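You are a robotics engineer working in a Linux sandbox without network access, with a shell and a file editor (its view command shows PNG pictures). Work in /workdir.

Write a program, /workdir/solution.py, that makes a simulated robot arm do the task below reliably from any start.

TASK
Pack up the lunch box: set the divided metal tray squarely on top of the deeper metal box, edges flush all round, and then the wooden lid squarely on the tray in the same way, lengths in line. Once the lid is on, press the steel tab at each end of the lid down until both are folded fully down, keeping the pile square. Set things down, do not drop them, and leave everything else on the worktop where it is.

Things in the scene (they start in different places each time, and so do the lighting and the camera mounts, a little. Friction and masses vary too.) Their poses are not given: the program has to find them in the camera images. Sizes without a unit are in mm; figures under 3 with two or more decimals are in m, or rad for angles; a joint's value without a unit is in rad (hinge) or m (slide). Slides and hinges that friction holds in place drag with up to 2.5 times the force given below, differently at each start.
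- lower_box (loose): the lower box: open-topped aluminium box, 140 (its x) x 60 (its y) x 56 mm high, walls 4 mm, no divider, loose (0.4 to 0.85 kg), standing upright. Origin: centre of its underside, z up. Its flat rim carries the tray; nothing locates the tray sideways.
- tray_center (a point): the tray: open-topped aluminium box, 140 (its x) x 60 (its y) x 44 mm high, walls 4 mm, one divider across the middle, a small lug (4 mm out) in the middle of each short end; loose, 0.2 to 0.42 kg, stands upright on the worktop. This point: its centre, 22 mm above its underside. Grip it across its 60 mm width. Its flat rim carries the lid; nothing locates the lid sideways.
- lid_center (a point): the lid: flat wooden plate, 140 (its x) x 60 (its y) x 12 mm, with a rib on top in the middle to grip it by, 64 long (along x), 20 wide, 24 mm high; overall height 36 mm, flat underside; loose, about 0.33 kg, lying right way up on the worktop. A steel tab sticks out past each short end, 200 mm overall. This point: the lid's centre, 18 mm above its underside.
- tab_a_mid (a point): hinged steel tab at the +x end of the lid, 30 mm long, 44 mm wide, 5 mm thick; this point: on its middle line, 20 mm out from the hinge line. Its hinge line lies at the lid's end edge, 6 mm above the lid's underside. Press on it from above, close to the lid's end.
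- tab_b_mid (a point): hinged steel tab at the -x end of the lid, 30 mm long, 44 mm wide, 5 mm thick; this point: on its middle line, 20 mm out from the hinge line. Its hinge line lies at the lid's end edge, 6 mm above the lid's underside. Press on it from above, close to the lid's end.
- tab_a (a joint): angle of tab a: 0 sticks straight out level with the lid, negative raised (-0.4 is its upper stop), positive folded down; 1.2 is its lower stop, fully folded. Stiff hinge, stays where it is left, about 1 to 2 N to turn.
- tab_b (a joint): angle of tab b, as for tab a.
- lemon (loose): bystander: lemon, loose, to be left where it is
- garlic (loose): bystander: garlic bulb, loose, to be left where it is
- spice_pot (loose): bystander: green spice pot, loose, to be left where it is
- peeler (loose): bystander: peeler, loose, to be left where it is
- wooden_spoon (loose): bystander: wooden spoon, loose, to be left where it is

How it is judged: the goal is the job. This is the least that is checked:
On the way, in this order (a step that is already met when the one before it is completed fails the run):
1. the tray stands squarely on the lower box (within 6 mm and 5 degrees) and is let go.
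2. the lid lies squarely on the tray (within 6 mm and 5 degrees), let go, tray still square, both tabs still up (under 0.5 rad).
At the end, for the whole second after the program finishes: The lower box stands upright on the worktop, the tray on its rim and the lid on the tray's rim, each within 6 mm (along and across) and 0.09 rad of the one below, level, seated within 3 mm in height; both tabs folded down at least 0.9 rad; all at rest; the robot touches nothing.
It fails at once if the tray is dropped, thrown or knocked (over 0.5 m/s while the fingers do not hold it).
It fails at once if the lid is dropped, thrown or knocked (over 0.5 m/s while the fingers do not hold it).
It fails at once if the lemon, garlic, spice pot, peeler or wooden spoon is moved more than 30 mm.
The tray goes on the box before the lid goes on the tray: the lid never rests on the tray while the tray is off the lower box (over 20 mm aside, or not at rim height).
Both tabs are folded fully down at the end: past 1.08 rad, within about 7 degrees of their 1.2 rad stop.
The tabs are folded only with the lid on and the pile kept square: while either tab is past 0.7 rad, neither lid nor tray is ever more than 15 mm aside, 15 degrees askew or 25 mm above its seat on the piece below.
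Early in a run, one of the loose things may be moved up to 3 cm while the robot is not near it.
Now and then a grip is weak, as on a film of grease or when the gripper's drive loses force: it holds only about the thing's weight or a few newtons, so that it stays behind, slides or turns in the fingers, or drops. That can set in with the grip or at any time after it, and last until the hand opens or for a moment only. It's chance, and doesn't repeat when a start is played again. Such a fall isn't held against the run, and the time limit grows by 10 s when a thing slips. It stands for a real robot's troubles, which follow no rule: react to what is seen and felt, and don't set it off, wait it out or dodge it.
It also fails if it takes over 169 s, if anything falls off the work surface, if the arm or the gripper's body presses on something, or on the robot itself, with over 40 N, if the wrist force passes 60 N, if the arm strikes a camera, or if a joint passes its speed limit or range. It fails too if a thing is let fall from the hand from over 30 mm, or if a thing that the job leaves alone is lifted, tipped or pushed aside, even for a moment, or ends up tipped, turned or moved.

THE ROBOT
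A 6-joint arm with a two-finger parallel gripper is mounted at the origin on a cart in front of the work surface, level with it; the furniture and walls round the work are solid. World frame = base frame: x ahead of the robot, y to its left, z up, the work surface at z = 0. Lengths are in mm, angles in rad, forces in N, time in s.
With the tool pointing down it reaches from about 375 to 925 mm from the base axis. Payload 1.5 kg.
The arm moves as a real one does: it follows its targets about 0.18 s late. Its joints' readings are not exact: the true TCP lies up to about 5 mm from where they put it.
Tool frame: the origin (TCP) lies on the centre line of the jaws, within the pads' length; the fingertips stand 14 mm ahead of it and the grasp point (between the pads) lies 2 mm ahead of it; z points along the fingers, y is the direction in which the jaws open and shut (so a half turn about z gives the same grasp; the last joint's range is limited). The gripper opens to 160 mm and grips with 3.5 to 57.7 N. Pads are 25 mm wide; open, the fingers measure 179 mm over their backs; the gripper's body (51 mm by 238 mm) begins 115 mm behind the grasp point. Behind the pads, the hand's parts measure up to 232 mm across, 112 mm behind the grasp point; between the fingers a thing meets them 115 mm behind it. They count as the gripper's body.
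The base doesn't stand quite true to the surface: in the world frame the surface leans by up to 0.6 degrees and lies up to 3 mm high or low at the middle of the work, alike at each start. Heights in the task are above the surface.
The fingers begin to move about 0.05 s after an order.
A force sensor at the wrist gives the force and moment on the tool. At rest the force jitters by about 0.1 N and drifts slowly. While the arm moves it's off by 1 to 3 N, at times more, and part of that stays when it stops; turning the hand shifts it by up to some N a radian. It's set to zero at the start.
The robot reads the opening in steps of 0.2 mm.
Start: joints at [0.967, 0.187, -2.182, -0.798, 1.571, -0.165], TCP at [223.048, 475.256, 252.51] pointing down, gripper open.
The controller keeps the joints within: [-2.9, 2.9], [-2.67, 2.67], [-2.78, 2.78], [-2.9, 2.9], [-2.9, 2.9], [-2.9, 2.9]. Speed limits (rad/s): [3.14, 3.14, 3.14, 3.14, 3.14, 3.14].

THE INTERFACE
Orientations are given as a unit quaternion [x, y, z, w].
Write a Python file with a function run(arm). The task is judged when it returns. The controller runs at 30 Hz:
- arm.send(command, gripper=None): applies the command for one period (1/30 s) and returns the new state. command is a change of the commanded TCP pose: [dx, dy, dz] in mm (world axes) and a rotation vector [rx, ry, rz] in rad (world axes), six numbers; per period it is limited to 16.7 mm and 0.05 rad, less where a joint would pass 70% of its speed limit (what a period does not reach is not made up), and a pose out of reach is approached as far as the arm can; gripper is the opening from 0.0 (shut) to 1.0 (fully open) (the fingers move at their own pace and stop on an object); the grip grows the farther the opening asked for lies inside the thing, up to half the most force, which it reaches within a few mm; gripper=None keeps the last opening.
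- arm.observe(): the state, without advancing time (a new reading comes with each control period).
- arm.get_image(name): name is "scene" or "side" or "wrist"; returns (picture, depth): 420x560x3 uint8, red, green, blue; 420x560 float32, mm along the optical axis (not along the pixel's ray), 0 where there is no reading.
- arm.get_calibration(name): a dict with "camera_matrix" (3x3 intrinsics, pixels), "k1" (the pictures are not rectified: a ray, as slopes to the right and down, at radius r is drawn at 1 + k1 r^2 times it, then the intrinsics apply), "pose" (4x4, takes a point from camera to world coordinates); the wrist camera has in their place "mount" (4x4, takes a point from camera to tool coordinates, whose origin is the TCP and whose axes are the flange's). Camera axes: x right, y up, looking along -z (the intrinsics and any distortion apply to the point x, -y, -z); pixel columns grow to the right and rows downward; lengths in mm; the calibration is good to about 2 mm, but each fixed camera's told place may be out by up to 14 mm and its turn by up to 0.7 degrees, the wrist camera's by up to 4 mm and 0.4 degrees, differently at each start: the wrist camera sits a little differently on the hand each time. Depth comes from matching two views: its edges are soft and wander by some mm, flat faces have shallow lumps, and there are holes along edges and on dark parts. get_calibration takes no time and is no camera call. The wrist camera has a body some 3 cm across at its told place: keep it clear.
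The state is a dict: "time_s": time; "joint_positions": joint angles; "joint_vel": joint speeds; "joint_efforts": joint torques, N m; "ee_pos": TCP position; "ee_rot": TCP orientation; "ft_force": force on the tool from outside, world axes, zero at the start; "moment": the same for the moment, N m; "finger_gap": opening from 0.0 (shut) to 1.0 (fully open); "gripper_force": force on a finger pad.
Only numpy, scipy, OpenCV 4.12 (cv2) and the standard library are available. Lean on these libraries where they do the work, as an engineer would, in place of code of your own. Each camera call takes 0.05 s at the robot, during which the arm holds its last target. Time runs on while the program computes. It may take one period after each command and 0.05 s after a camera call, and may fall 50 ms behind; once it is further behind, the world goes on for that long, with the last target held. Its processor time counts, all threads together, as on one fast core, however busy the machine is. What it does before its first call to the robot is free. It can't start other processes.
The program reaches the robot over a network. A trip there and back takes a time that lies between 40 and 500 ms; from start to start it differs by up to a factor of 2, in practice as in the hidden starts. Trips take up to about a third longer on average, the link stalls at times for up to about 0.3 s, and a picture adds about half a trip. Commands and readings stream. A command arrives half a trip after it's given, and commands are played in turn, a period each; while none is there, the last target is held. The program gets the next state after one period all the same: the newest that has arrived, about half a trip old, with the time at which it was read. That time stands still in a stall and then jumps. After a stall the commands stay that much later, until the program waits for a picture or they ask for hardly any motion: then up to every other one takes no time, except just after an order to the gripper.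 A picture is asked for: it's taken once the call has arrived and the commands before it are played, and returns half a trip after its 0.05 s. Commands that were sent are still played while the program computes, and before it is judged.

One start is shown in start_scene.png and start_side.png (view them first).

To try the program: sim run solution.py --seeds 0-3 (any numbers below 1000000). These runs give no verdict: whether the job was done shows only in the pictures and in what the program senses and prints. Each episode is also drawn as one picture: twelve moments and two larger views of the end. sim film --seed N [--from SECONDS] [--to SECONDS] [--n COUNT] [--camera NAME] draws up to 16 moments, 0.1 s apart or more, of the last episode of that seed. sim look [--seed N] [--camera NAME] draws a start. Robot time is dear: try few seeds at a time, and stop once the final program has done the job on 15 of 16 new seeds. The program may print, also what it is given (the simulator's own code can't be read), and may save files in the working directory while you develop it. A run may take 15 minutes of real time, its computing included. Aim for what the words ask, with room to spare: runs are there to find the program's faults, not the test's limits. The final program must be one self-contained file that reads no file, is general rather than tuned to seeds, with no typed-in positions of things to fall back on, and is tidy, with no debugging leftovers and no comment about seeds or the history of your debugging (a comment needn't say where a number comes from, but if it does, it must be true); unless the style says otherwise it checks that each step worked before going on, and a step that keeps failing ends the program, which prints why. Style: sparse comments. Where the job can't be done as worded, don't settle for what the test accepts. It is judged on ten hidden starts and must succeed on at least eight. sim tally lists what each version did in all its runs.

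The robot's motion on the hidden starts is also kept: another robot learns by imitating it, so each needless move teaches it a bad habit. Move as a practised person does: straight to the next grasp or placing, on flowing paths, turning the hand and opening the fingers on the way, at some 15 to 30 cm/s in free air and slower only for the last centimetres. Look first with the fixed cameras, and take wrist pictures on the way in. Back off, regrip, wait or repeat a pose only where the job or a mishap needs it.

View /workdir/start_scene.png

View /workdir/start_side.png

```bash
cd /workdir; ls -la; sim --help; sim run --help; sim look --help; sim film --help; nproc; python3 -c "import numpy, scipy, cv2; print(numpy.__version__, scipy.__version__, cv2.__version__)"
```

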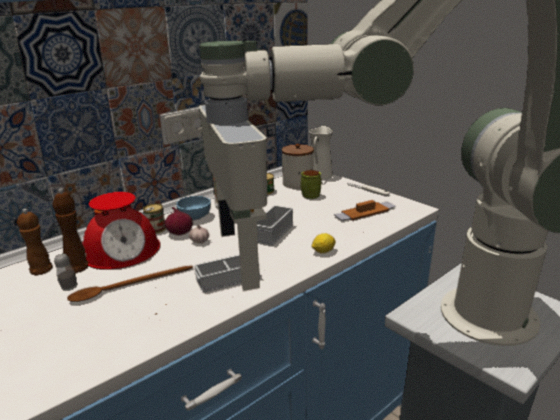

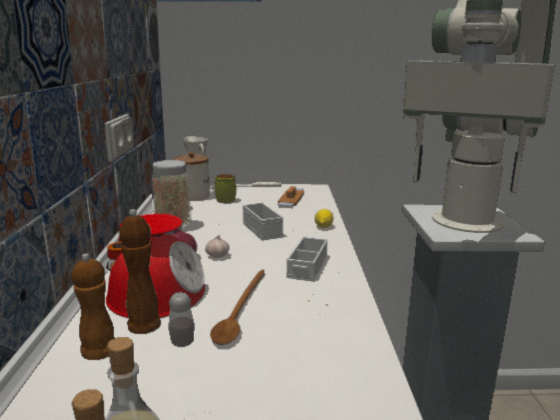

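```text
total 760
drwxr-xr-x  3 agent agent   4096 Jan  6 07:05 .
drwxr-xr-x 23 root  root    4096 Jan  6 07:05 ..
drwxr-xr-x  2 agent agent   4096 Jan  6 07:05 pics
-rw-r--r--  1 agent agent 401102 Jan  1  1970 start_scene.png
-rw-r--r--  1 agent agent 363934 Jan  1  1970 start_side.png
usage: sim [-h] {run,look,film,tally} ...

positional arguments:
  {run,look,film,tally}

options:
  -h, --help            show this help message and exit
usage: sim run [-h] [--seeds SEEDS] [--film] program

positional arguments:
  program

options:
  -h, --help     show this help message and exit
  --seeds SEEDS
  --film
usage: sim look [-h] [--seed SEED] [--camera CAMERA]

options:
  -h, --help       show this help message and exit
  --seed SEED
  --camera CAMERA
usage: sim film [-h] [--seed SEED] [--from START] [--to STOP] [--n N]
                [--camera CAMERA]

options:
  -h, --help       show this help message and exit
  --seed SEED
  --from START
  --to STOP
  --n N
  --camera CAMERA
4
2.3.5 1.16.1 4.12.0
```

```bash
cd /workdir; mkdir -p data; cat > cap.py <<'E'
import numpy as np, pickle, os, time
def run(arm):
    s=arm.observe(); print(s)
    d={'state':s}
    for n in ('scene','side','wrist'):
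        t=arm.observe()['time_s']
        d[n]=arm.get_image(n)+(arm.get_calibration(n),)
        print(n,arm.observe()['time_s']-t)
    k=len(os.listdir('/workdir/data'))
    pickle.dump(d,open(f'/workdir/data/s{k}_{int(abs(d["side"][2]["pose"][0][3])*100)}.pkl','wb'))
    for n in ('scene','side','wrist'): print(d[n][2])
E
sim run cap.py --seeds 0-5; ls data pics; sim tally
```

```text
seed 0: ran (3.98 s)
  peaks (forces smoothed over 0.04 s; joint_speed as a share of its limit): {'wrist_N': 0.13, 'joint_speed': 0.0}
  printed:
    {'time_s': 0.0, 'joint_positions': array([ 0.96682654,  0.18706541, -2.18962559, -0.79190017,  1.57083066,
           -0.16520487]), 'joint_vel': array([ 7.48183822e-04, -8.44843656e-05, -2.45799358e-03, -3.59081753e-04,
           -1.75375605e-03,  4.37357175e-05]), 'joint_efforts': array([-1.30531859e-01, -3.50568585e+01,  1.95427740e+01, -4.98393362e+00,
           -2.85235463e-03,  1.34368046e-03]), 'ee_pos': array([219.84084359, 470.64703757, 247.73963327]), 'ee_rot': array([ 0.84402374,  0.53626016, -0.00644933,  0.00271425]), 'ft_force': array([0., 0., 0.]), 'moment': array([-5.67762068e-05, -7.98859368e-04,  4.83238340e-04]), 'gripper_force': 0.0, 'finger_gap': 1.0001500375093773}
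    scene 0.5833
    side 0.8583999999999999
    wrist 0.9750000000000001
    {'camera_matrix': array([[459.95546741,   0.        , 276.6712745 ],
           [  0.        , 459.95546741, 216.29423088],
           [  0.        ,   0.        ,   1.        ]]), 'k1': -0.08662212193319187, 'pose': array([[-6.90242491e-01,  3.07155536e-01, -6.55149434e-01,
            -2.83282675e+02],
           [-7.23033417e-01, -3.27910053e-01,  6.08027693e-01,
             8.14214961e+02],
           [-2.80710137e-02,  8.93381483e-01,  4.48421168e-01,
             6.00656147e+02],
           [ 0.00000000e+00,  0.00000000e+00,  0.00000000e+00,
             1.00000000e+00]])}
    {'camera_matrix': array([[490.7144834 ,   0.        , 277.01496766],
           [  0.        , 490.7144834 , 205.72648286],
           [  0.        ,   0.        ,   1.        ]]), 'k1': -0.052866696087021325, 'pose': array([[-9.99897202e-01, -2.59988711e-04, -1.43358863e-02,
             5.42874490e+02],
           [-1.35400215e-02, -3.11826775e-01,  9.50042489e-01,
             1.32543748e+03],
           [-4.71731350e-03,  9.50138935e-01,  3.11791199e-01,
             4.51879959e+02],
           [ 0.00000000e+00,  0.00000000e+00,  0.00000000e+00,
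             1.00000000e+00]])}
    {'camera_matrix': array([[326.56568261,   0.        , 283.94253436],
           [  0.        , 326.56568261, 209.5093532 ],
           [  0.        ,   0.        ,   1.        ]]), 'k1': -0.05953409099175939, 'mount': array([[-2.24856421e-04,  9.67948003e-01,  2.51150579e-01,
             8.04596562e+01],
           [ 9.99999975e-01,  2.20620742e-04,  4.50208358e-05,
             1.04428100e+01],
           [-1.18311989e-05,  2.51150583e-01, -9.67948028e-01,
            -1.85304504e+02],
           [ 0.00000000e+00,  0.00000000e+00,  0.00000000e+00,
             1.00000000e+00]])}
seed 1: ran (3.78 s)
  peaks (forces smoothed over 0.04 s; joint_speed as a share of its limit): {'wrist_N': 0.13, 'joint_speed': 0.0}
  printed:
    {'time_s': 0.0, 'joint_positions': array([ 0.96682931,  0.18706795, -2.18962945, -0.79190293,  1.57083144,
           -0.16519755]), 'joint_vel': array([-0.00049995,  0.00079537, -0.00219179,  0.00031699,  0.00171942,
            0.0016186 ]), 'joint_efforts': array([-1.29780041e-01, -3.50614047e+01,  1.95444899e+01, -4.98341875e+00,
            9.78743530e-04,  3.18542941e-03]), 'ee_pos': array([219.83854719, 470.64656484, 247.73721775]), 'ee_rot': array([ 0.84402495,  0.53625823, -0.00645114,  0.00271464]), 'ft_force': array([0., 0., 0.]), 'moment': array([0.00925923, 0.00617247, 0.00348898]), 'gripper_force': 0.0, 'finger_gap': 1.0001500375093773}
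    scene 0.5583
    side 0.675
    wrist 0.9749999999999999
    {'camera_matrix': array([[459.95546741,   0.        , 276.6712745 ],
           [  0.        , 459.95546741, 216.29423088],
           [  0.        ,   0.        ,   1.        ]]), 'k1': -0.08662212193319187, 'pose': array([[-6.61135527e-01,  3.27656208e-01, -6.74937941e-01,
            -2.63665452e+02],
           [-7.50191008e-01, -3.01462874e-01,  5.88501136e-01,
             8.34964885e+02],
           [-1.06426807e-02,  8.95411383e-01,  4.45112557e-01,
             5.95723356e+02],
           [ 0.00000000e+00,  0.00000000e+00,  0.00000000e+00,
             1.00000000e+00]])}
    {'camera_matrix': array([[490.7144834 ,   0.        , 277.01496766],
           [  0.        , 490.7144834 , 205.72648286],
           [  0.        ,   0.        ,   1.        ]]), 'k1': -0.052866696087021325, 'pose': array([[-9.99984028e-01, -3.65224633e-03,  4.31332549e-03,
             5.60752005e+02],
           [ 5.27090614e-03, -3.27186751e-01,  9.44944997e-01,
             1.32945972e+03],
           [-2.03990895e-03,  9.44952640e-01,  3.27200776e-01,
             4.76014051e+02],
           [ 0.00000000e+00,  0.00000000e+00,  0.00000000e+00,
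             1.00000000e+00]])}
    {'camera_matrix': array([[326.56568261,   0.        , 283.94253436],
           [  0.        , 326.56568261, 209.5093532 ],
           [  0.        ,   0.        ,   1.        ]]), 'k1': -0.05953409099175939, 'mount': array([[-2.24856421e-04,  9.67948003e-01,  2.51150579e-01,
             8.04594322e+01],
           [ 9.99999975e-01,  2.20620742e-04,  4.50208358e-05,
             1.04450452e+01],
           [-1.18311989e-05,  2.51150583e-01, -9.67948028e-01,
            -1.85305699e+02],
           [ 0.00000000e+00,  0.00000000e+00,  0.00000000e+00,
             1.00000000e+00]])}
seed 2: ran (3.78 s)
  peaks (forces smoothed over 0.04 s; joint_speed as a share of its limit): {'wrist_N': 0.13, 'joint_speed': 0.0}
  printed:
    {'time_s': 0.0, 'joint_positions': array([ 0.96683303,  0.18706804, -2.18962767, -0.79190043,  1.57082843,
           -0.16519533]), 'joint_vel': array([-0.00072503, -0.00033153,  0.00049726,  0.00104332,  0.00084486,
           -0.00128342]), 'joint_efforts': array([-1.30519404e-01, -3.50644607e+01,  1.95426385e+01, -4.98400273e+00,
           -2.53777008e-03, -2.54045092e-03]), 'ee_pos': array([219.83757246, 470.64712717, 247.73743544]), 'ee_rot': array([ 0.84402454,  0.53625887, -0.00645092,  0.0027162 ]), 'ft_force': array([0., 0., 0.]), 'moment': array([-0.00014214,  0.00134516,  0.00101438]), 'gripper_force': 0.0, 'finger_gap': 1.0001500375093773}
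    scene 0.5583
    side 0.8167
    wrist 0.8332999999999999
    {'camera_matrix': array([[459.95546741,   0.        , 276.6712745 ],
           [  0.        , 459.95546741, 216.29423088],
           [  0.        ,   0.        ,   1.        ]]), 'k1': -0.08662212193319187, 'pose': array([[-6.68665518e-01,  3.32738896e-01, -6.64959587e-01,
            -2.90509153e+02],
           [-7.43544410e-01, -3.05594589e-01,  5.94771938e-01,
             8.20356896e+02],
           [-5.30429378e-03,  8.92130469e-01,  4.51746710e-01,
             6.01373175e+02],
           [ 0.00000000e+00,  0.00000000e+00,  0.00000000e+00,
             1.00000000e+00]])}
    {'camera_matrix': array([[490.7144834 ,   0.        , 277.01496766],
           [  0.        , 490.7144834 , 205.72648286],
           [  0.        ,   0.        ,   1.        ]]), 'k1': -0.052866696087021325, 'pose': array([[-9.99646416e-01, -2.02857328e-02, -1.71910505e-02,
             5.68033818e+02],
           [-9.64269870e-03, -3.25947200e-01,  9.45338797e-01,
             1.32935547e+03],
           [-2.47802650e-02,  9.45170308e-01,  3.25636342e-01,
             4.72493688e+02],
           [ 0.00000000e+00,  0.00000000e+00,  0.00000000e+00,
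             1.00000000e+00]])}
    {'camera_matrix': array([[326.56568261,   0.        , 283.94253436],
           [  0.        , 326.56568261, 209.5093532 ],
           [  0.        ,   0.        ,   1.        ]]), 'k1': -0.05953409099175939, 'mount': array([[-2.24856421e-04,  9.67948003e-01,  2.51150579e-01,
             8.04592379e+01],
           [ 9.99999975e-01,  2.20620742e-04,  4.50208358e-05,
             1.04455737e+01],
           [-1.18311989e-05,  2.51150583e-01, -9.67948028e-01,
            -1.85306087e+02],
           [ 0.00000000e+00,  0.00000000e+00,  0.00000000e+00,
             1.00000000e+00]])}
seed 3: ran (3.68 s)
  peaks (forces smoothed over 0.04 s; joint_speed as a share of its limit): {'wrist_N': 0.13, 'joint_speed': 0.0}
  printed:
    {'time_s': 0.0, 'joint_positions': array([ 0.96683035,  0.18706755, -2.18963043, -0.79190075,  1.57083517,
           -0.16519901]), 'joint_vel': array([-0.00102227,  0.001379  , -0.00045299,  0.00140261, -0.00060535,
           -0.00085957]), 'joint_efforts': array([-1.33421117e-01, -3.50695952e+01,  1.95418575e+01, -4.98011317e+00,
           -9.01758880e-04, -5.40276368e-04]), 'ee_pos': array([219.83666829, 470.64649332, 247.73655467]), 'ee_rot': array([ 0.84402428,  0.53625927, -0.00645314,  0.00271346]), 'ft_force': array([0., 0., 0.]), 'moment': array([-0.00728928,  0.0011417 ,  0.0055568 ]), 'gripper_force': 0.0, 'finger_gap': 1.0001500375093773}
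    scene 0.5333
    side 0.8666999999999999
    wrist 0.7667000000000002
    {'camera_matrix': array([[459.95546741,   0.        , 276.6712745 ],
           [  0.        , 459.95546741, 216.29423088],
           [  0.        ,   0.        ,   1.        ]]), 'k1': -0.08662212193319187, 'pose': array([[-6.54208287e-01,  3.43919933e-01, -6.73595277e-01,
            -2.78338596e+02],
           [-7.56053911e-01, -2.74012049e-01,  5.94390343e-01,
             8.33812029e+02],
           [ 1.98494647e-02,  8.98129432e-01,  4.39282964e-01,
             6.06256859e+02],
           [ 0.00000000e+00,  0.00000000e+00,  0.00000000e+00,
             1.00000000e+00]])}
    {'camera_matrix': array([[490.7144834 ,   0.        , 277.01496766],
           [  0.        , 490.7144834 , 205.72648286],
           [  0.        ,   0.        ,   1.        ]]), 'k1': -0.052866696087021325, 'pose': array([[-9.99157853e-01,  3.51243969e-02, -2.12099307e-02,
             5.42365853e+02],
           [-3.13772129e-02, -3.20978540e-01,  9.46566557e-01,
             1.33048155e+03],
           [ 2.64396468e-02,  9.46434918e-01,  3.21810334e-01,
             4.70670278e+02],
           [ 0.00000000e+00,  0.00000000e+00,  0.00000000e+00,
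             1.00000000e+00]])}
    {'camera_matrix': array([[326.56568261,   0.        , 283.94253436],
           [  0.        , 326.56568261, 209.5093532 ],
           [  0.        ,   0.        ,   1.        ]]), 'k1': -0.05953409099175939, 'mount': array([[-2.24856421e-04,  9.67948003e-01,  2.51150579e-01,
             8.04589083e+01],
           [ 9.99999975e-01,  2.20620742e-04,  4.50208358e-05,
             1.04434595e+01],
           [-1.18311989e-05,  2.51150583e-01, -9.67948028e-01,
            -1.85305370e+02],
           [ 0.00000000e+00,  0.00000000e+00,  0.00000000e+00,
             1.00000000e+00]])}
seed 4: ran (3.93 s)
  peaks (forces smoothed over 0.04 s; joint_speed as a share of its limit): {'wrist_N': 0.13, 'joint_speed': 0.0}
  printed:
    {'time_s': 0.0, 'joint_positions': array([ 0.96682996,  0.18706807, -2.18962845, -0.79189853,  1.57083202,
           -0.1651992 ]), 'joint_vel': array([-0.00035164,  0.0009046 , -0.00116389, -0.00041355, -0.00108185,
            0.00047307]), 'joint_efforts': array([-1.31124026e-01, -3.50671507e+01,  1.95418420e+01, -4.98262787e+00,
           -5.63829684e-03, -1.94028426e-03]), 'ee_pos': array([219.83773648, 470.64624355, 247.73669893]), 'ee_rot': array([ 0.84402433,  0.53625919, -0.00645288,  0.00271506]), 'ft_force': array([0., 0., 0.]), 'moment': array([ 0.00129306, -0.00241846,  0.01131719]), 'gripper_force': 0.0, 'finger_gap': 1.0001500375093773}
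    scene 0.6417
    side 0.9083
    wrist 0.8166999999999998
    {'camera_matrix': array([[459.95546741,   0.        , 276.6712745 ],
           [  0.        , 459.95546741, 216.29423088],
           [  0.        ,   0.        ,   1.        ]]), 'k1': -0.08662212193319187, 'pose': array([[-6.69187672e-01,  3.44286854e-01, -6.58524428e-01,
            -2.72650602e+02],
           [-7.43055063e-01, -3.01022785e-01,  5.97707668e-01,
             8.42092281e+02],
           [ 7.55203507e-03,  8.89298513e-01,  4.57264827e-01,
             6.24604235e+02],
           [ 0.00000000e+00,  0.00000000e+00,  0.00000000e+00,
             1.00000000e+00]])}
    {'camera_matrix': array([[490.7144834 ,   0.        , 277.01496766],
           [  0.        , 490.7144834 , 205.72648286],
           [  0.        ,   0.        ,   1.        ]]), 'k1': -0.052866696087021325, 'pose': array([[-9.98750623e-01,  4.30521822e-02, -2.53712914e-02,
             5.49401863e+02],
           [-3.77600493e-02, -3.17625909e-01,  9.47463963e-01,
             1.32797115e+03],
           [ 3.27318117e-02,  9.47238244e-01,  3.18854727e-01,
             4.76824786e+02],
           [ 0.00000000e+00,  0.00000000e+00,  0.00000000e+00,
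             1.00000000e+00]])}
    {'camera_matrix': array([[326.56568261,   0.        , 283.94253436],
           [  0.        , 326.56568261, 209.5093532 ],
           [  0.        ,   0.        ,   1.        ]]), 'k1': -0.05953409099175939, 'mount': array([[-2.24856421e-04,  9.67948003e-01,  2.51150579e-01,
             8.04597255e+01],
           [ 9.99999975e-01,  2.20620742e-04,  4.50208358e-05,
             1.04459103e+01],
           [-1.18311989e-05,  2.51150583e-01, -9.67948028e-01,
            -1.85305871e+02],
           [ 0.00000000e+00,  0.00000000e+00,  0.00000000e+00,
             1.00000000e+00]])}
seed 5: ran (3.84 s)
  peaks (forces smoothed over 0.04 s; joint_speed as a share of its limit): {'wrist_N': 0.13, 'joint_speed': 0.0}
  printed:
    {'time_s': 0.0, 'joint_positions': array([ 0.96683056,  0.18706513, -2.18962917, -0.79190497,  1.57083254,
           -0.16520267]), 'joint_vel': array([ 3.36070768e-04,  2.38205634e-03, -1.53045275e-03, -1.21883844e-03,
            3.07483157e-04,  1.53571971e-05]), 'joint_efforts': array([-1.30781096e-01, -3.50735049e+01,  1.95383694e+01, -4.98102993e+00,
           -6.56880539e-03,  1.57097863e-03]), 'ee_pos': array([219.83825461, 470.64777485, 247.73919546]), 'ee_rot': array([ 0.84402326,  0.53626093, -0.006449  ,  0.00271312]), 'ft_force': array([0., 0., 0.]), 'moment': array([-0.01089156, -0.00383068, -0.0009292 ]), 'gripper_force': 0.0, 'finger_gap': 1.0001500375093773}
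    scene 0.5917
    side 0.85
    wrist 0.8250000000000002
    {'camera_matrix': array([[459.95546741,   0.        , 276.6712745 ],
           [  0.        , 459.95546741, 216.29423088],
           [  0.        ,   0.        ,   1.        ]]), 'k1': -0.08662212193319187, 'pose': array([[-6.61479102e-01,  3.08906763e-01, -6.83390085e-01,
            -2.72568265e+02],
           [-7.49904345e-01, -2.83893114e-01,  5.97535081e-01,
             8.46943101e+02],
           [-9.42711163e-03,  9.07734164e-01,  4.19439886e-01,
             5.98749506e+02],
           [ 0.00000000e+00,  0.00000000e+00,  0.00000000e+00,
             1.00000000e+00]])}
    {'camera_matrix': array([[490.7144834 ,   0.        , 277.01496766],
           [  0.        , 490.7144834 , 205.72648286],
           [  0.        ,   0.        ,   1.        ]]), 'k1': -0.052866696087021325, 'pose': array([[-9.99773102e-01, -2.10973900e-02,  2.94003152e-03,
             5.67277564e+02],
           [ 9.72431612e-03, -3.29241915e-01,  9.44195530e-01,
             1.31853697e+03],
           [-1.89520797e-02,  9.44009884e-01,  3.29372368e-01,
             4.66251372e+02],
           [ 0.00000000e+00,  0.00000000e+00,  0.00000000e+00,
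             1.00000000e+00]])}
    {'camera_matrix': array([[326.56568261,   0.        , 283.94253436],
           [  0.        , 326.56568261, 209.5093532 ],
           [  0.        ,   0.        ,   1.        ]]), 'k1': -0.05953409099175939, 'mount': array([[-2.24856421e-04,  9.67948003e-01,  2.51150579e-01,
             8.04592220e+01],
           [ 9.99999975e-01,  2.20620742e-04,  4.50208358e-05,
             1.04440363e+01],
           [-1.18311989e-05,  2.51150583e-01, -9.67948028e-01,
            -1.85305397e+02],
           [ 0.00000000e+00,  0.00000000e+00,  0.00000000e+00,
             1.00000000e+00]])}
6 run
data:
s0_54236.pkl
s1_56803.pkl
s2_56075.pkl
s3_54287.pkl
s4_56727.pkl
s5_54940.pkl

pics:
version 1, cap.py: 6 runs, on seeds 0-5; peak wrist force 0 N, highest fall 0 mm, largest shift of a thing to be left alone 0 mm
The program as it stands hasn't run.
```

```bash
cd /workdir; cat > viz.py <<'E'
import numpy as np, pickle, cv2, glob
from scipy.spatial.transform import Rotation as Rot
def cloud(depth,cal,T):
    K=cal['camera_matrix'];v,u=np.mgrid[:420,:560]
    x=(u-K[0,2])/K[0,0];y=(v-K[1,2])/K[1,1]
    a,b=x.copy(),y.copy()
    for _ in range(8):
        f=1+cal['k1']*(a*a+b*b);a=x/f;b=y/f
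    P=np.stack([a*depth,-b*depth,-depth],-1)
    return P@T[:3,:3].T+T[:3,3]
def top(P,img,m,res=1.5,x0=350,x1=1000,y0=-550,y1=650):
    p=P[m];c=img[m];o=np.argsort(p[:,2]);p=p[o];c=c[o]
    W=int((y1-y0)/res);H=int((x1-x0)/res)
    A=np.zeros((H,W,3),np.uint8);Z=A.copy()
    r=((x1-p[:,0])/res).astype(int);q=((y1-p[:,1])/res).astype(int)
    k=(r>0)&(r<H-1)&(q>0)&(q<W-1)&(p[:,2]<200)&(p[:,2]>-30)
    zc=cv2.applyColorMap(np.clip((p[:,2]+15)*3,0,255).astype(np.uint8)[:,None],cv2.COLORMAP_TURBO)[:,0]
    for a in (0,1):
      for b in (0,1):
        A[r[k]+a,q[k]+b]=c[k][:,::-1];Z[r[k]+a,q[k]+b]=zc[k]
    return A,Z
if __name__=='__main__':
    fs=sorted(glob.glob('data/s*.pkl'));ims=[]
    for f in fs:
        d=pickle.load(open(f,'rb'))
        ims.append(np.vstack([d[n][0][...,::-1] for n in('scene','side')]))
    cv2.imwrite('pics/a.png',np.vstack([np.hstack(ims[:3]),np.hstack(ims[3:])]))
    d=pickle.load(open(fs[0],'rb'));o=[]
    for n in('scene','side'):
        img,dep,cal=d[n];P=cloud(dep,cal,cal['pose']);o.append(np.hstack(top(P,img,dep>0)))
    cv2.imwrite('pics/b.png',np.vstack(o))
    cv2.imwrite('pics/c.png',d['wrist'][0][...,::-1])
E
python3 viz.py
```

View /workdir/pics/a.png

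View /workdir/pics/b.png

View /workdir/pics/c.png

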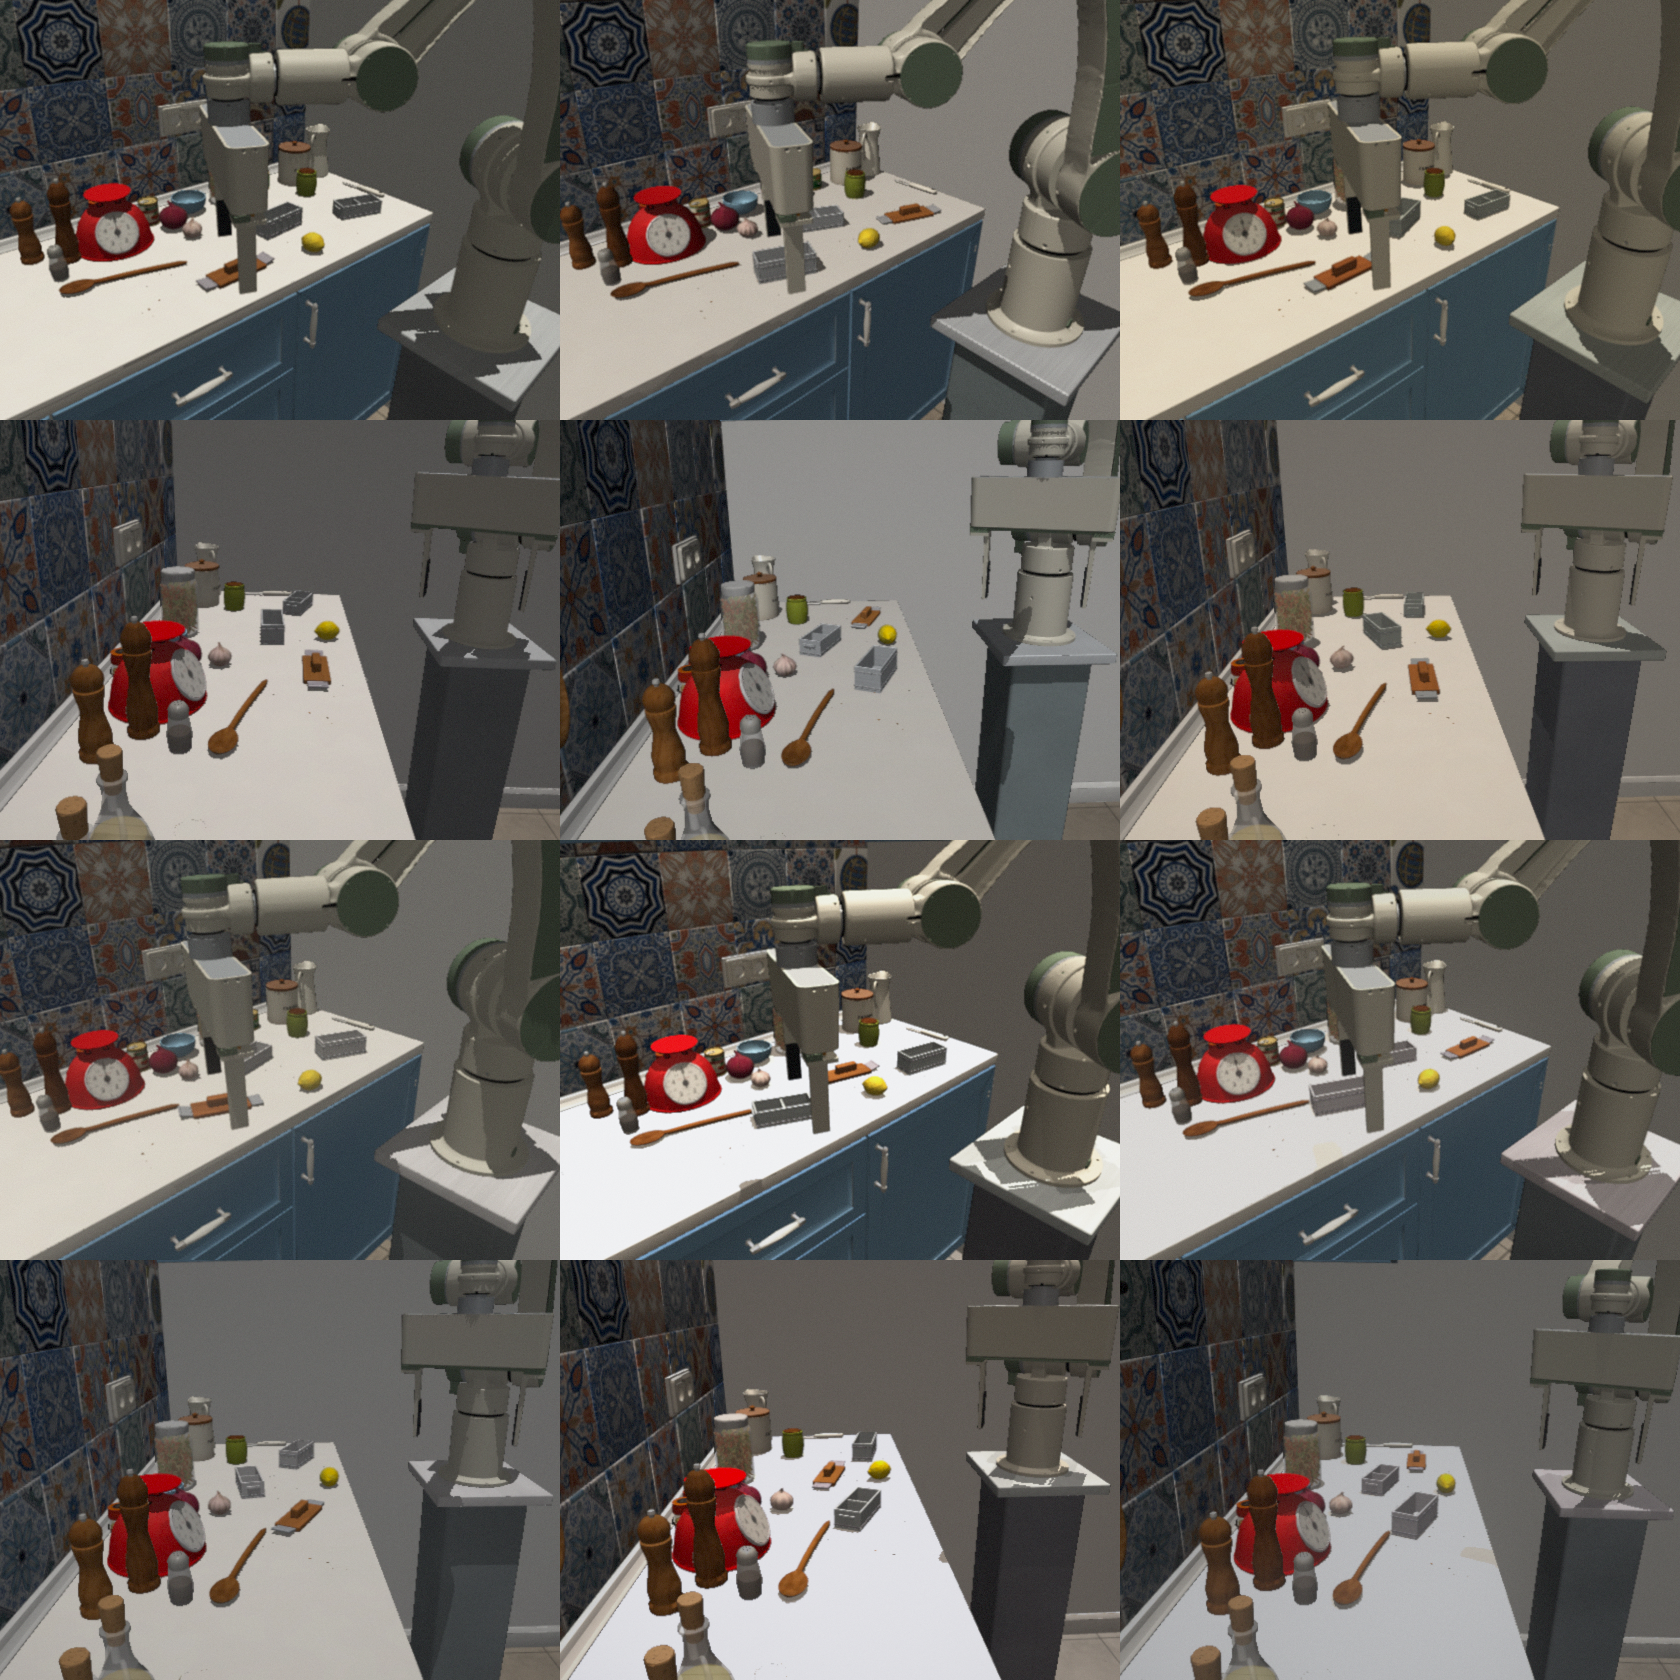

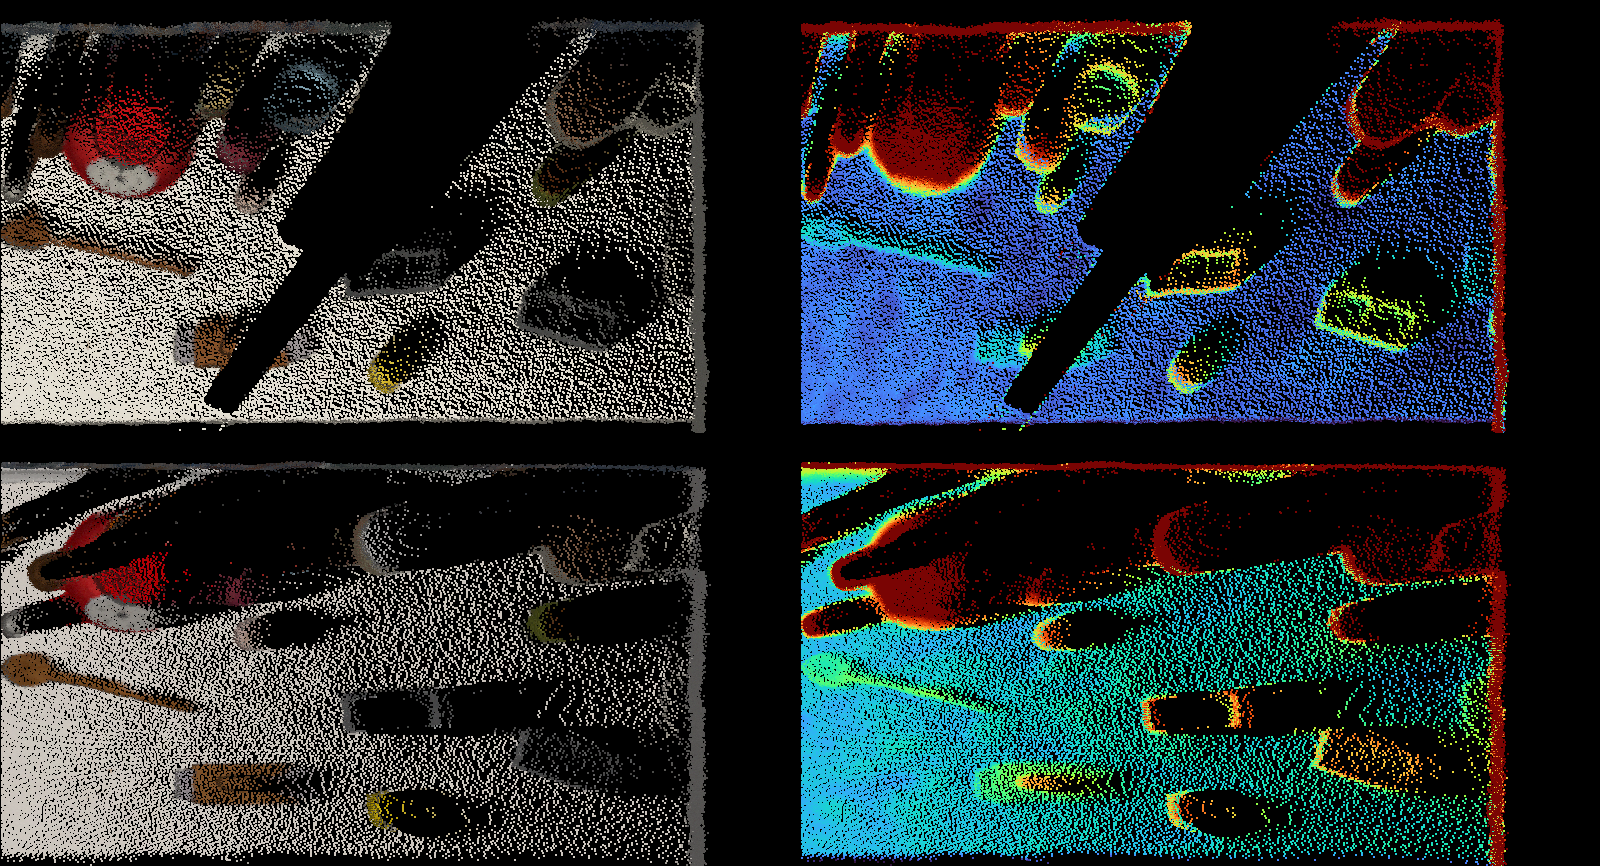

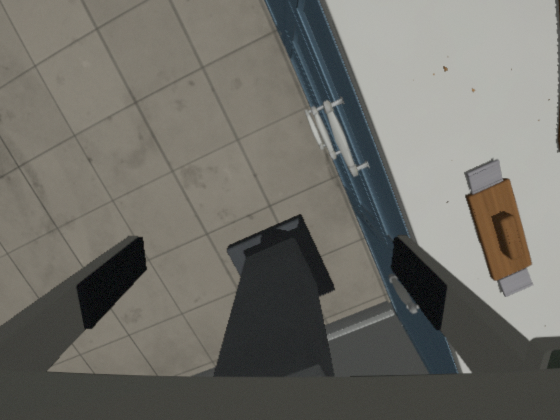

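```bash
cd /workdir; cat > v2.py <<'E'
from viz import *
fs=sorted(glob.glob('data/s*.pkl'))
rows=[]
for f in fs[1:3]:
  d=pickle.load(open(f,'rb'));o=[]
  for ax in (0,1):
    A=np.zeros((500,800,3),np.uint8)
    for n in('scene','side'):
        img,dep,cal=d[n];P=cloud(dep,cal,cal['pose']);m=dep>0
        p=P[m];c=img[m]
        if ax==0: k=p[:,1]>-370;p=p[k];c=c[k]
        u=((p[:,ax]+500)/2).astype(int);v=((900-p[:,2])/2).astype(int)
        k=(u>0)&(u<800)&(v>0)&(v<500);A[v[k],u[k]]=np.clip(c[k][:,::-1].astype(int)+60,0,255)
    A[::50]=(0,90,0);A[:,::50]=(0,90,0)
    o.append(A)
  rows.append(np.hstack(o))
cv2.imwrite('pics/b.png',np.vstack(rows))
for f in fs:
  d=pickle.load(open(f,'rb'))
  img,dep,cal=d['side'];P=cloud(dep,cal,cal['pose'])
  k=(dep>0)&(P[...,2]>500)&(P[...,0]>550)&(P[...,0]<930)&(P[...,1]>-370)
  p=P[k]
  if len(p):print(len(p),p.min(0),p.max(0))
  print('wall',np.median(P[100:150,250:350,1]))
E
python3 v2.py; sim look --seed 1 --camera foo
```

View /workdir/pics/b.png

```text
wall -393.87122020933634
wall -395.7297939283958
wall -400.25920842813775
wall -401.6783148417595
wall -410.641230423136
12 [ 617.75327104 -369.76505722  600.97983938] [ 640.46630742 -338.28677028  605.39962149]
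wall -407.360447874992
refused: cameras: scene, side, wrist
```

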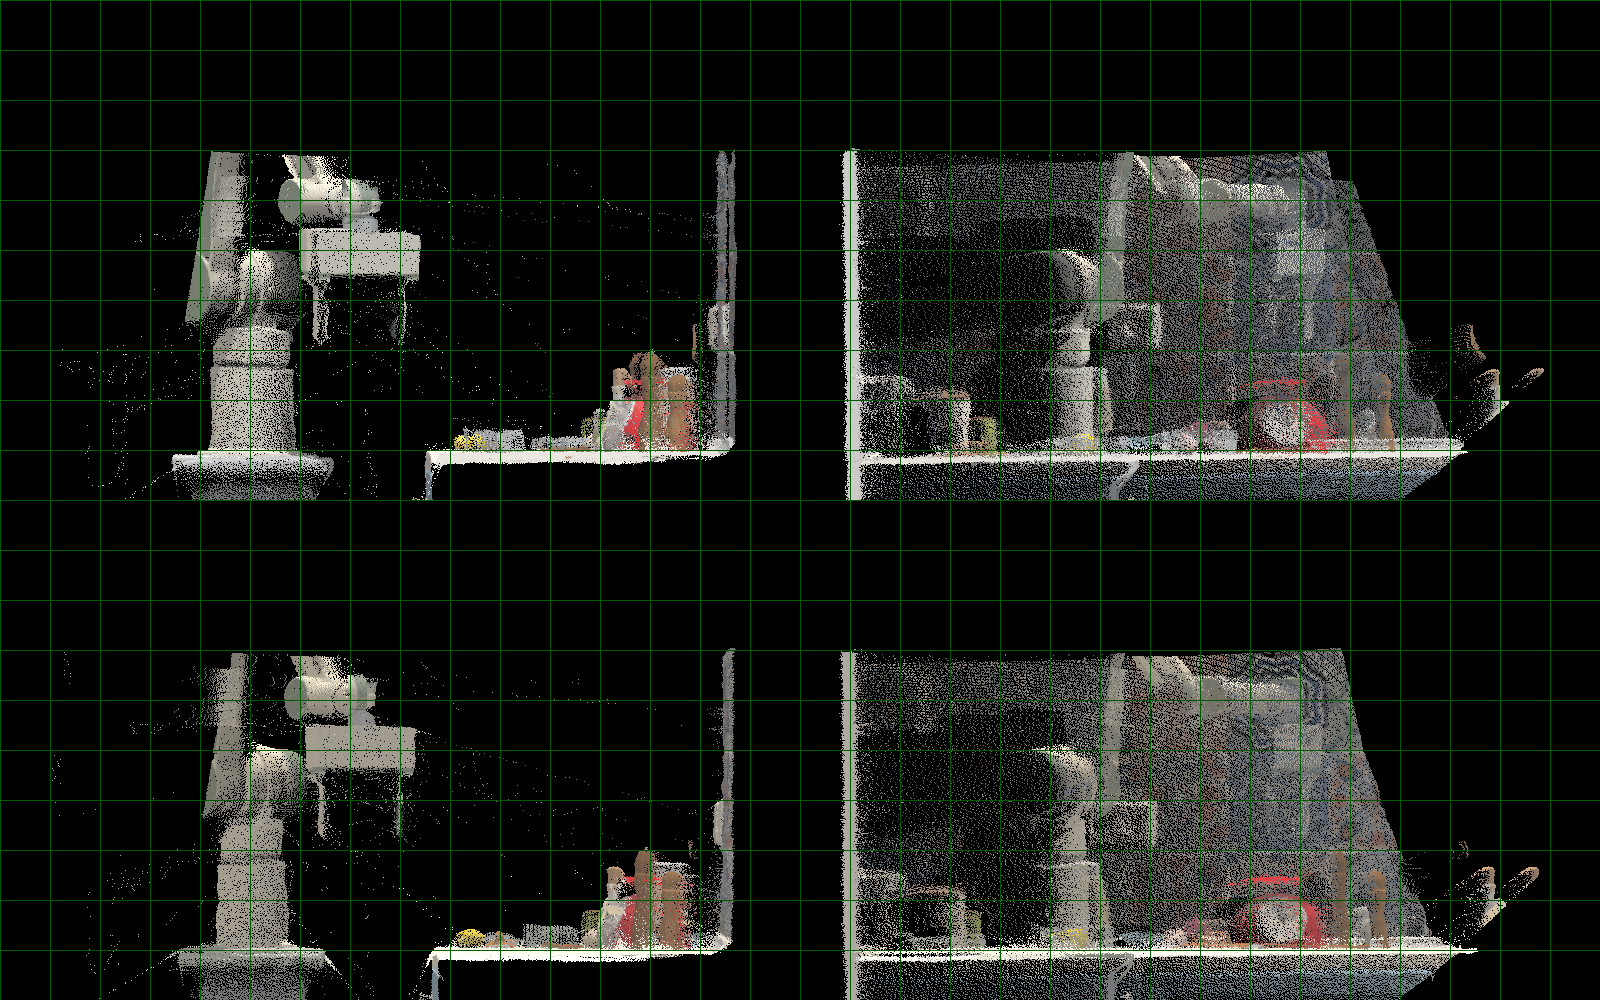

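```bash
cd /workdir; cat > cap2.py <<'E'
import numpy as np, pickle, os
from scipy.spatial.transform import Rotation as Rot
def run(arm):
    s=arm.observe(); log=[]; pics=[]
    p=s['ee_pos'].copy(); R=Rot.from_quat(s['ee_rot']); 
    def send(c,g=None):
        s=arm.send(c,g); log.append((p.copy(),R.as_quat(),s)); return s
    def go(q,yaw,T,g=None):
        nonlocal p,R
        p0=p.copy();R0=R;rv=(Rot.from_euler('xz',[np.pi,yaw])*R.inv()).as_rotvec();n=int(T*30)
        for i in range(1,n+1):
            u=i/n;u=u**3*(10-15*u+6*u*u)
            pn=p0+(np.array(q)-p0)*u;Rn=Rot.from_rotvec(rv*u)*R0
            c=np.r_[pn-p,(Rn*R.inv()).as_rotvec()];p=pn;R=Rn;send(c,g)
    def pic(w):
        for _ in range(w):send(np.zeros(6))
        a=arm.observe();im=arm.get_image('wrist');b=arm.observe()
        for _ in range(5):c=send(np.zeros(6))
        pics.append((im,arm.get_calibration('wrist'),a,b,c,p.copy()))
        print(a['time_s'],b['time_s'],c['time_s'],len(log),(a['ee_pos']-p).round(2),(b['ee_pos']-p).round(2),(c['ee_pos']-p).round(2),(Rot.from_quat(c['ee_rot'])*R.inv()).as_rotvec().round(4),c['ft_force'].round(2),c['finger_gap'],c['joint_positions'].round(2))
    go([490,270,140],1.57,2.2,0.6);pic(0);pic(0)
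    go([600,50,140],1.57,1.8);pic(5)
    go([520,-220,140],1.57,1.8);pic(5)
    go([520,-150,200],0,1.8,1.0);pic(5)
    k=len(os.listdir('/workdir/data'))
    pickle.dump((log,pics),open(f'/workdir/data/w{k}_{int(abs(arm.get_calibration("side")["pose"][0][3])*100)}.pkl','wb'))
E
sim run cap2.py --seeds 0-1; cat > v3.py <<'E'
from viz import *
rows=[]
for f in sorted(glob.glob('data/w*.pkl')):
    log,pics=pickle.load(open(f,'rb'));a=[];b=[]
    for (img,dep),cal,_,_,s,_ in pics[1:4]:
        T=np.eye(4);T[:3,:3]=Rot.from_quat(s['ee_rot']).as_matrix();T[:3,3]=s['ee_pos']
        P=cloud(dep,cal,T@cal['mount'])
        z=cv2.applyColorMap(np.clip((P[...,2]+10)*3.5,0,255).astype(np.uint8),cv2.COLORMAP_TURBO);z[dep==0]=0
        a.append(img[...,::-1]);b.append(z)
        k=(abs(P[...,2])<7)&(dep>0);p=P[k];A=np.c_[p[:,:2]-s['ee_pos'][:2],np.ones(len(p))];c=np.linalg.lstsq(A,p[:,2])[0];print(c,np.std(A@c-p[:,2]))
    rows+=[np.hstack(a),np.hstack(b)]
cv2.imwrite('pics/a.png',np.vstack(rows))
E
python3 v3.py
```

View /workdir/pics/a.png

```text
seed 0: ran (14.95 s)
  peaks (forces smoothed over 0.04 s; joint_speed as a share of its limit): {'wrist_N': 2.06, 'joint_speed': 0.51}
  printed:
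    1.8917 2.7833 2.925 71 [-64.21  53.98  30.52] [2.81 5.02 4.97] [2.99 4.88 4.91] [ 0.0139 -0.0024  0.0005] [-1.05 -0.04 -0.19] 0.600337584396099 [ 0.35  0.51 -2.19 -1.13  1.58 -1.22]
    2.925 3.7417 3.9083 76 [2.99 4.88 4.91] [3.2  4.61 4.77] [3.2  4.61 4.77] [ 0.0138 -0.0023 -0.    ] [-1.19  0.21 -0.23] 0.600337584396099 [ 0.35  0.51 -2.19 -1.13  1.58 -1.22]
    5.9167 6.8333 7.0667 140 [-27.62  66.32   4.8 ] [3.05 5.1  4.77] [3.16 4.77 4.77] [ 0.014  -0.0023  0.0002] [-1.5  0.2 -0. ] 0.600337584396099 [-0.06  0.56 -2.05 -1.05  1.58 -1.63]
    9.0333 9.9917 10.1333 204 [25.72 78.02  5.2 ] [3.36 5.02 4.79] [3.27 4.8  4.78] [ 0.0138 -0.0024  0.0003] [-1.1  -0.04 -0.07] 0.600337584396099 [-0.55  0.51 -2.17 -1.11  1.58 -2.12]
    12.125 12.9417 13.1083 268 [  3.43 -14.09  -9.98] [3.12 4.35 4.68] [3.16 4.53 4.68] [-0.002  -0.0137  0.0328] [ 2.28 -1.89 -0.11] 1.0001500375093773 [-0.43  0.33 -2.21 -0.98  1.57 -0.47]
seed 1: ran (14.8 s)
  peaks (forces smoothed over 0.04 s; joint_speed as a share of its limit): {'wrist_N': 1.89, 'joint_speed': 0.51}
  printed:
    1.8417 2.9 3.025 71 [-86.68  70.69  39.48] [2.91 4.97 4.96] [3.03 4.83 4.88] [ 0.0138 -0.0024  0.0004] [ 0.4   0.5  -0.01] 0.600337584396099 [ 0.35  0.51 -2.19 -1.13  1.58 -1.22]
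    3.025 3.8667 3.9917 76 [3.03 4.83 4.88] [3.21 4.61 4.77] [3.21 4.61 4.77] [ 0.0138 -0.0023 -0.    ] [ 0.32  0.85 -0.1 ] 0.600337584396099 [ 0.35  0.51 -2.19 -1.13  1.58 -1.22]
    6.0 6.8 6.975 140 [-19.81  49.81   4.81] [3.02 5.17 4.77] [3.13 4.87 4.77] [ 0.014  -0.0023  0.0003] [0.38 0.85 0.01] 0.600337584396099 [-0.06  0.56 -2.05 -1.05  1.58 -1.63]
    8.95 9.8083 9.9833 204 [14.52 41.81  5.31] [3.3  4.89 4.78] [3.24 4.7  4.78] [ 0.0138 -0.0023  0.0002] [ 0.5   0.93 -0.04] 0.600337584396099 [-0.55  0.51 -2.17 -1.11  1.58 -2.12]
    11.9667 12.8 12.9417 268 [ 3.54 -9.6  -6.26] [3.14 4.48 4.64] [3.16 4.58 4.67] [-0.002  -0.0137  0.0328] [-1.9  -0.12  0.02] 1.0001500375093773 [-0.43  0.33 -2.21 -0.98  1.57 -0.47]
seed 0 drawn, picture: /workdir/pics/film_8_0.png
seed 1 drawn, picture: /workdir/pics/film_8_1.png
2 run
[-4.15717098e-03  1.71488454e-03  3.87807654e+00] 0.8671402354361438
[-5.47022957e-03  2.59344707e-04  2.77498406e+00] 1.1221627612266867
[-9.91348540e-03 -4.56872678e-04  1.12995185e+00] 1.3533997281120465
[-3.09270065e-04  1.21934635e-03  1.86565597e+00] 0.8997641348315046
[-0.00182724 -0.00082006  0.77604143] 1.2262128480630998
[-0.00539846 -0.00274198 -0.73494685] 1.348224267089026
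```

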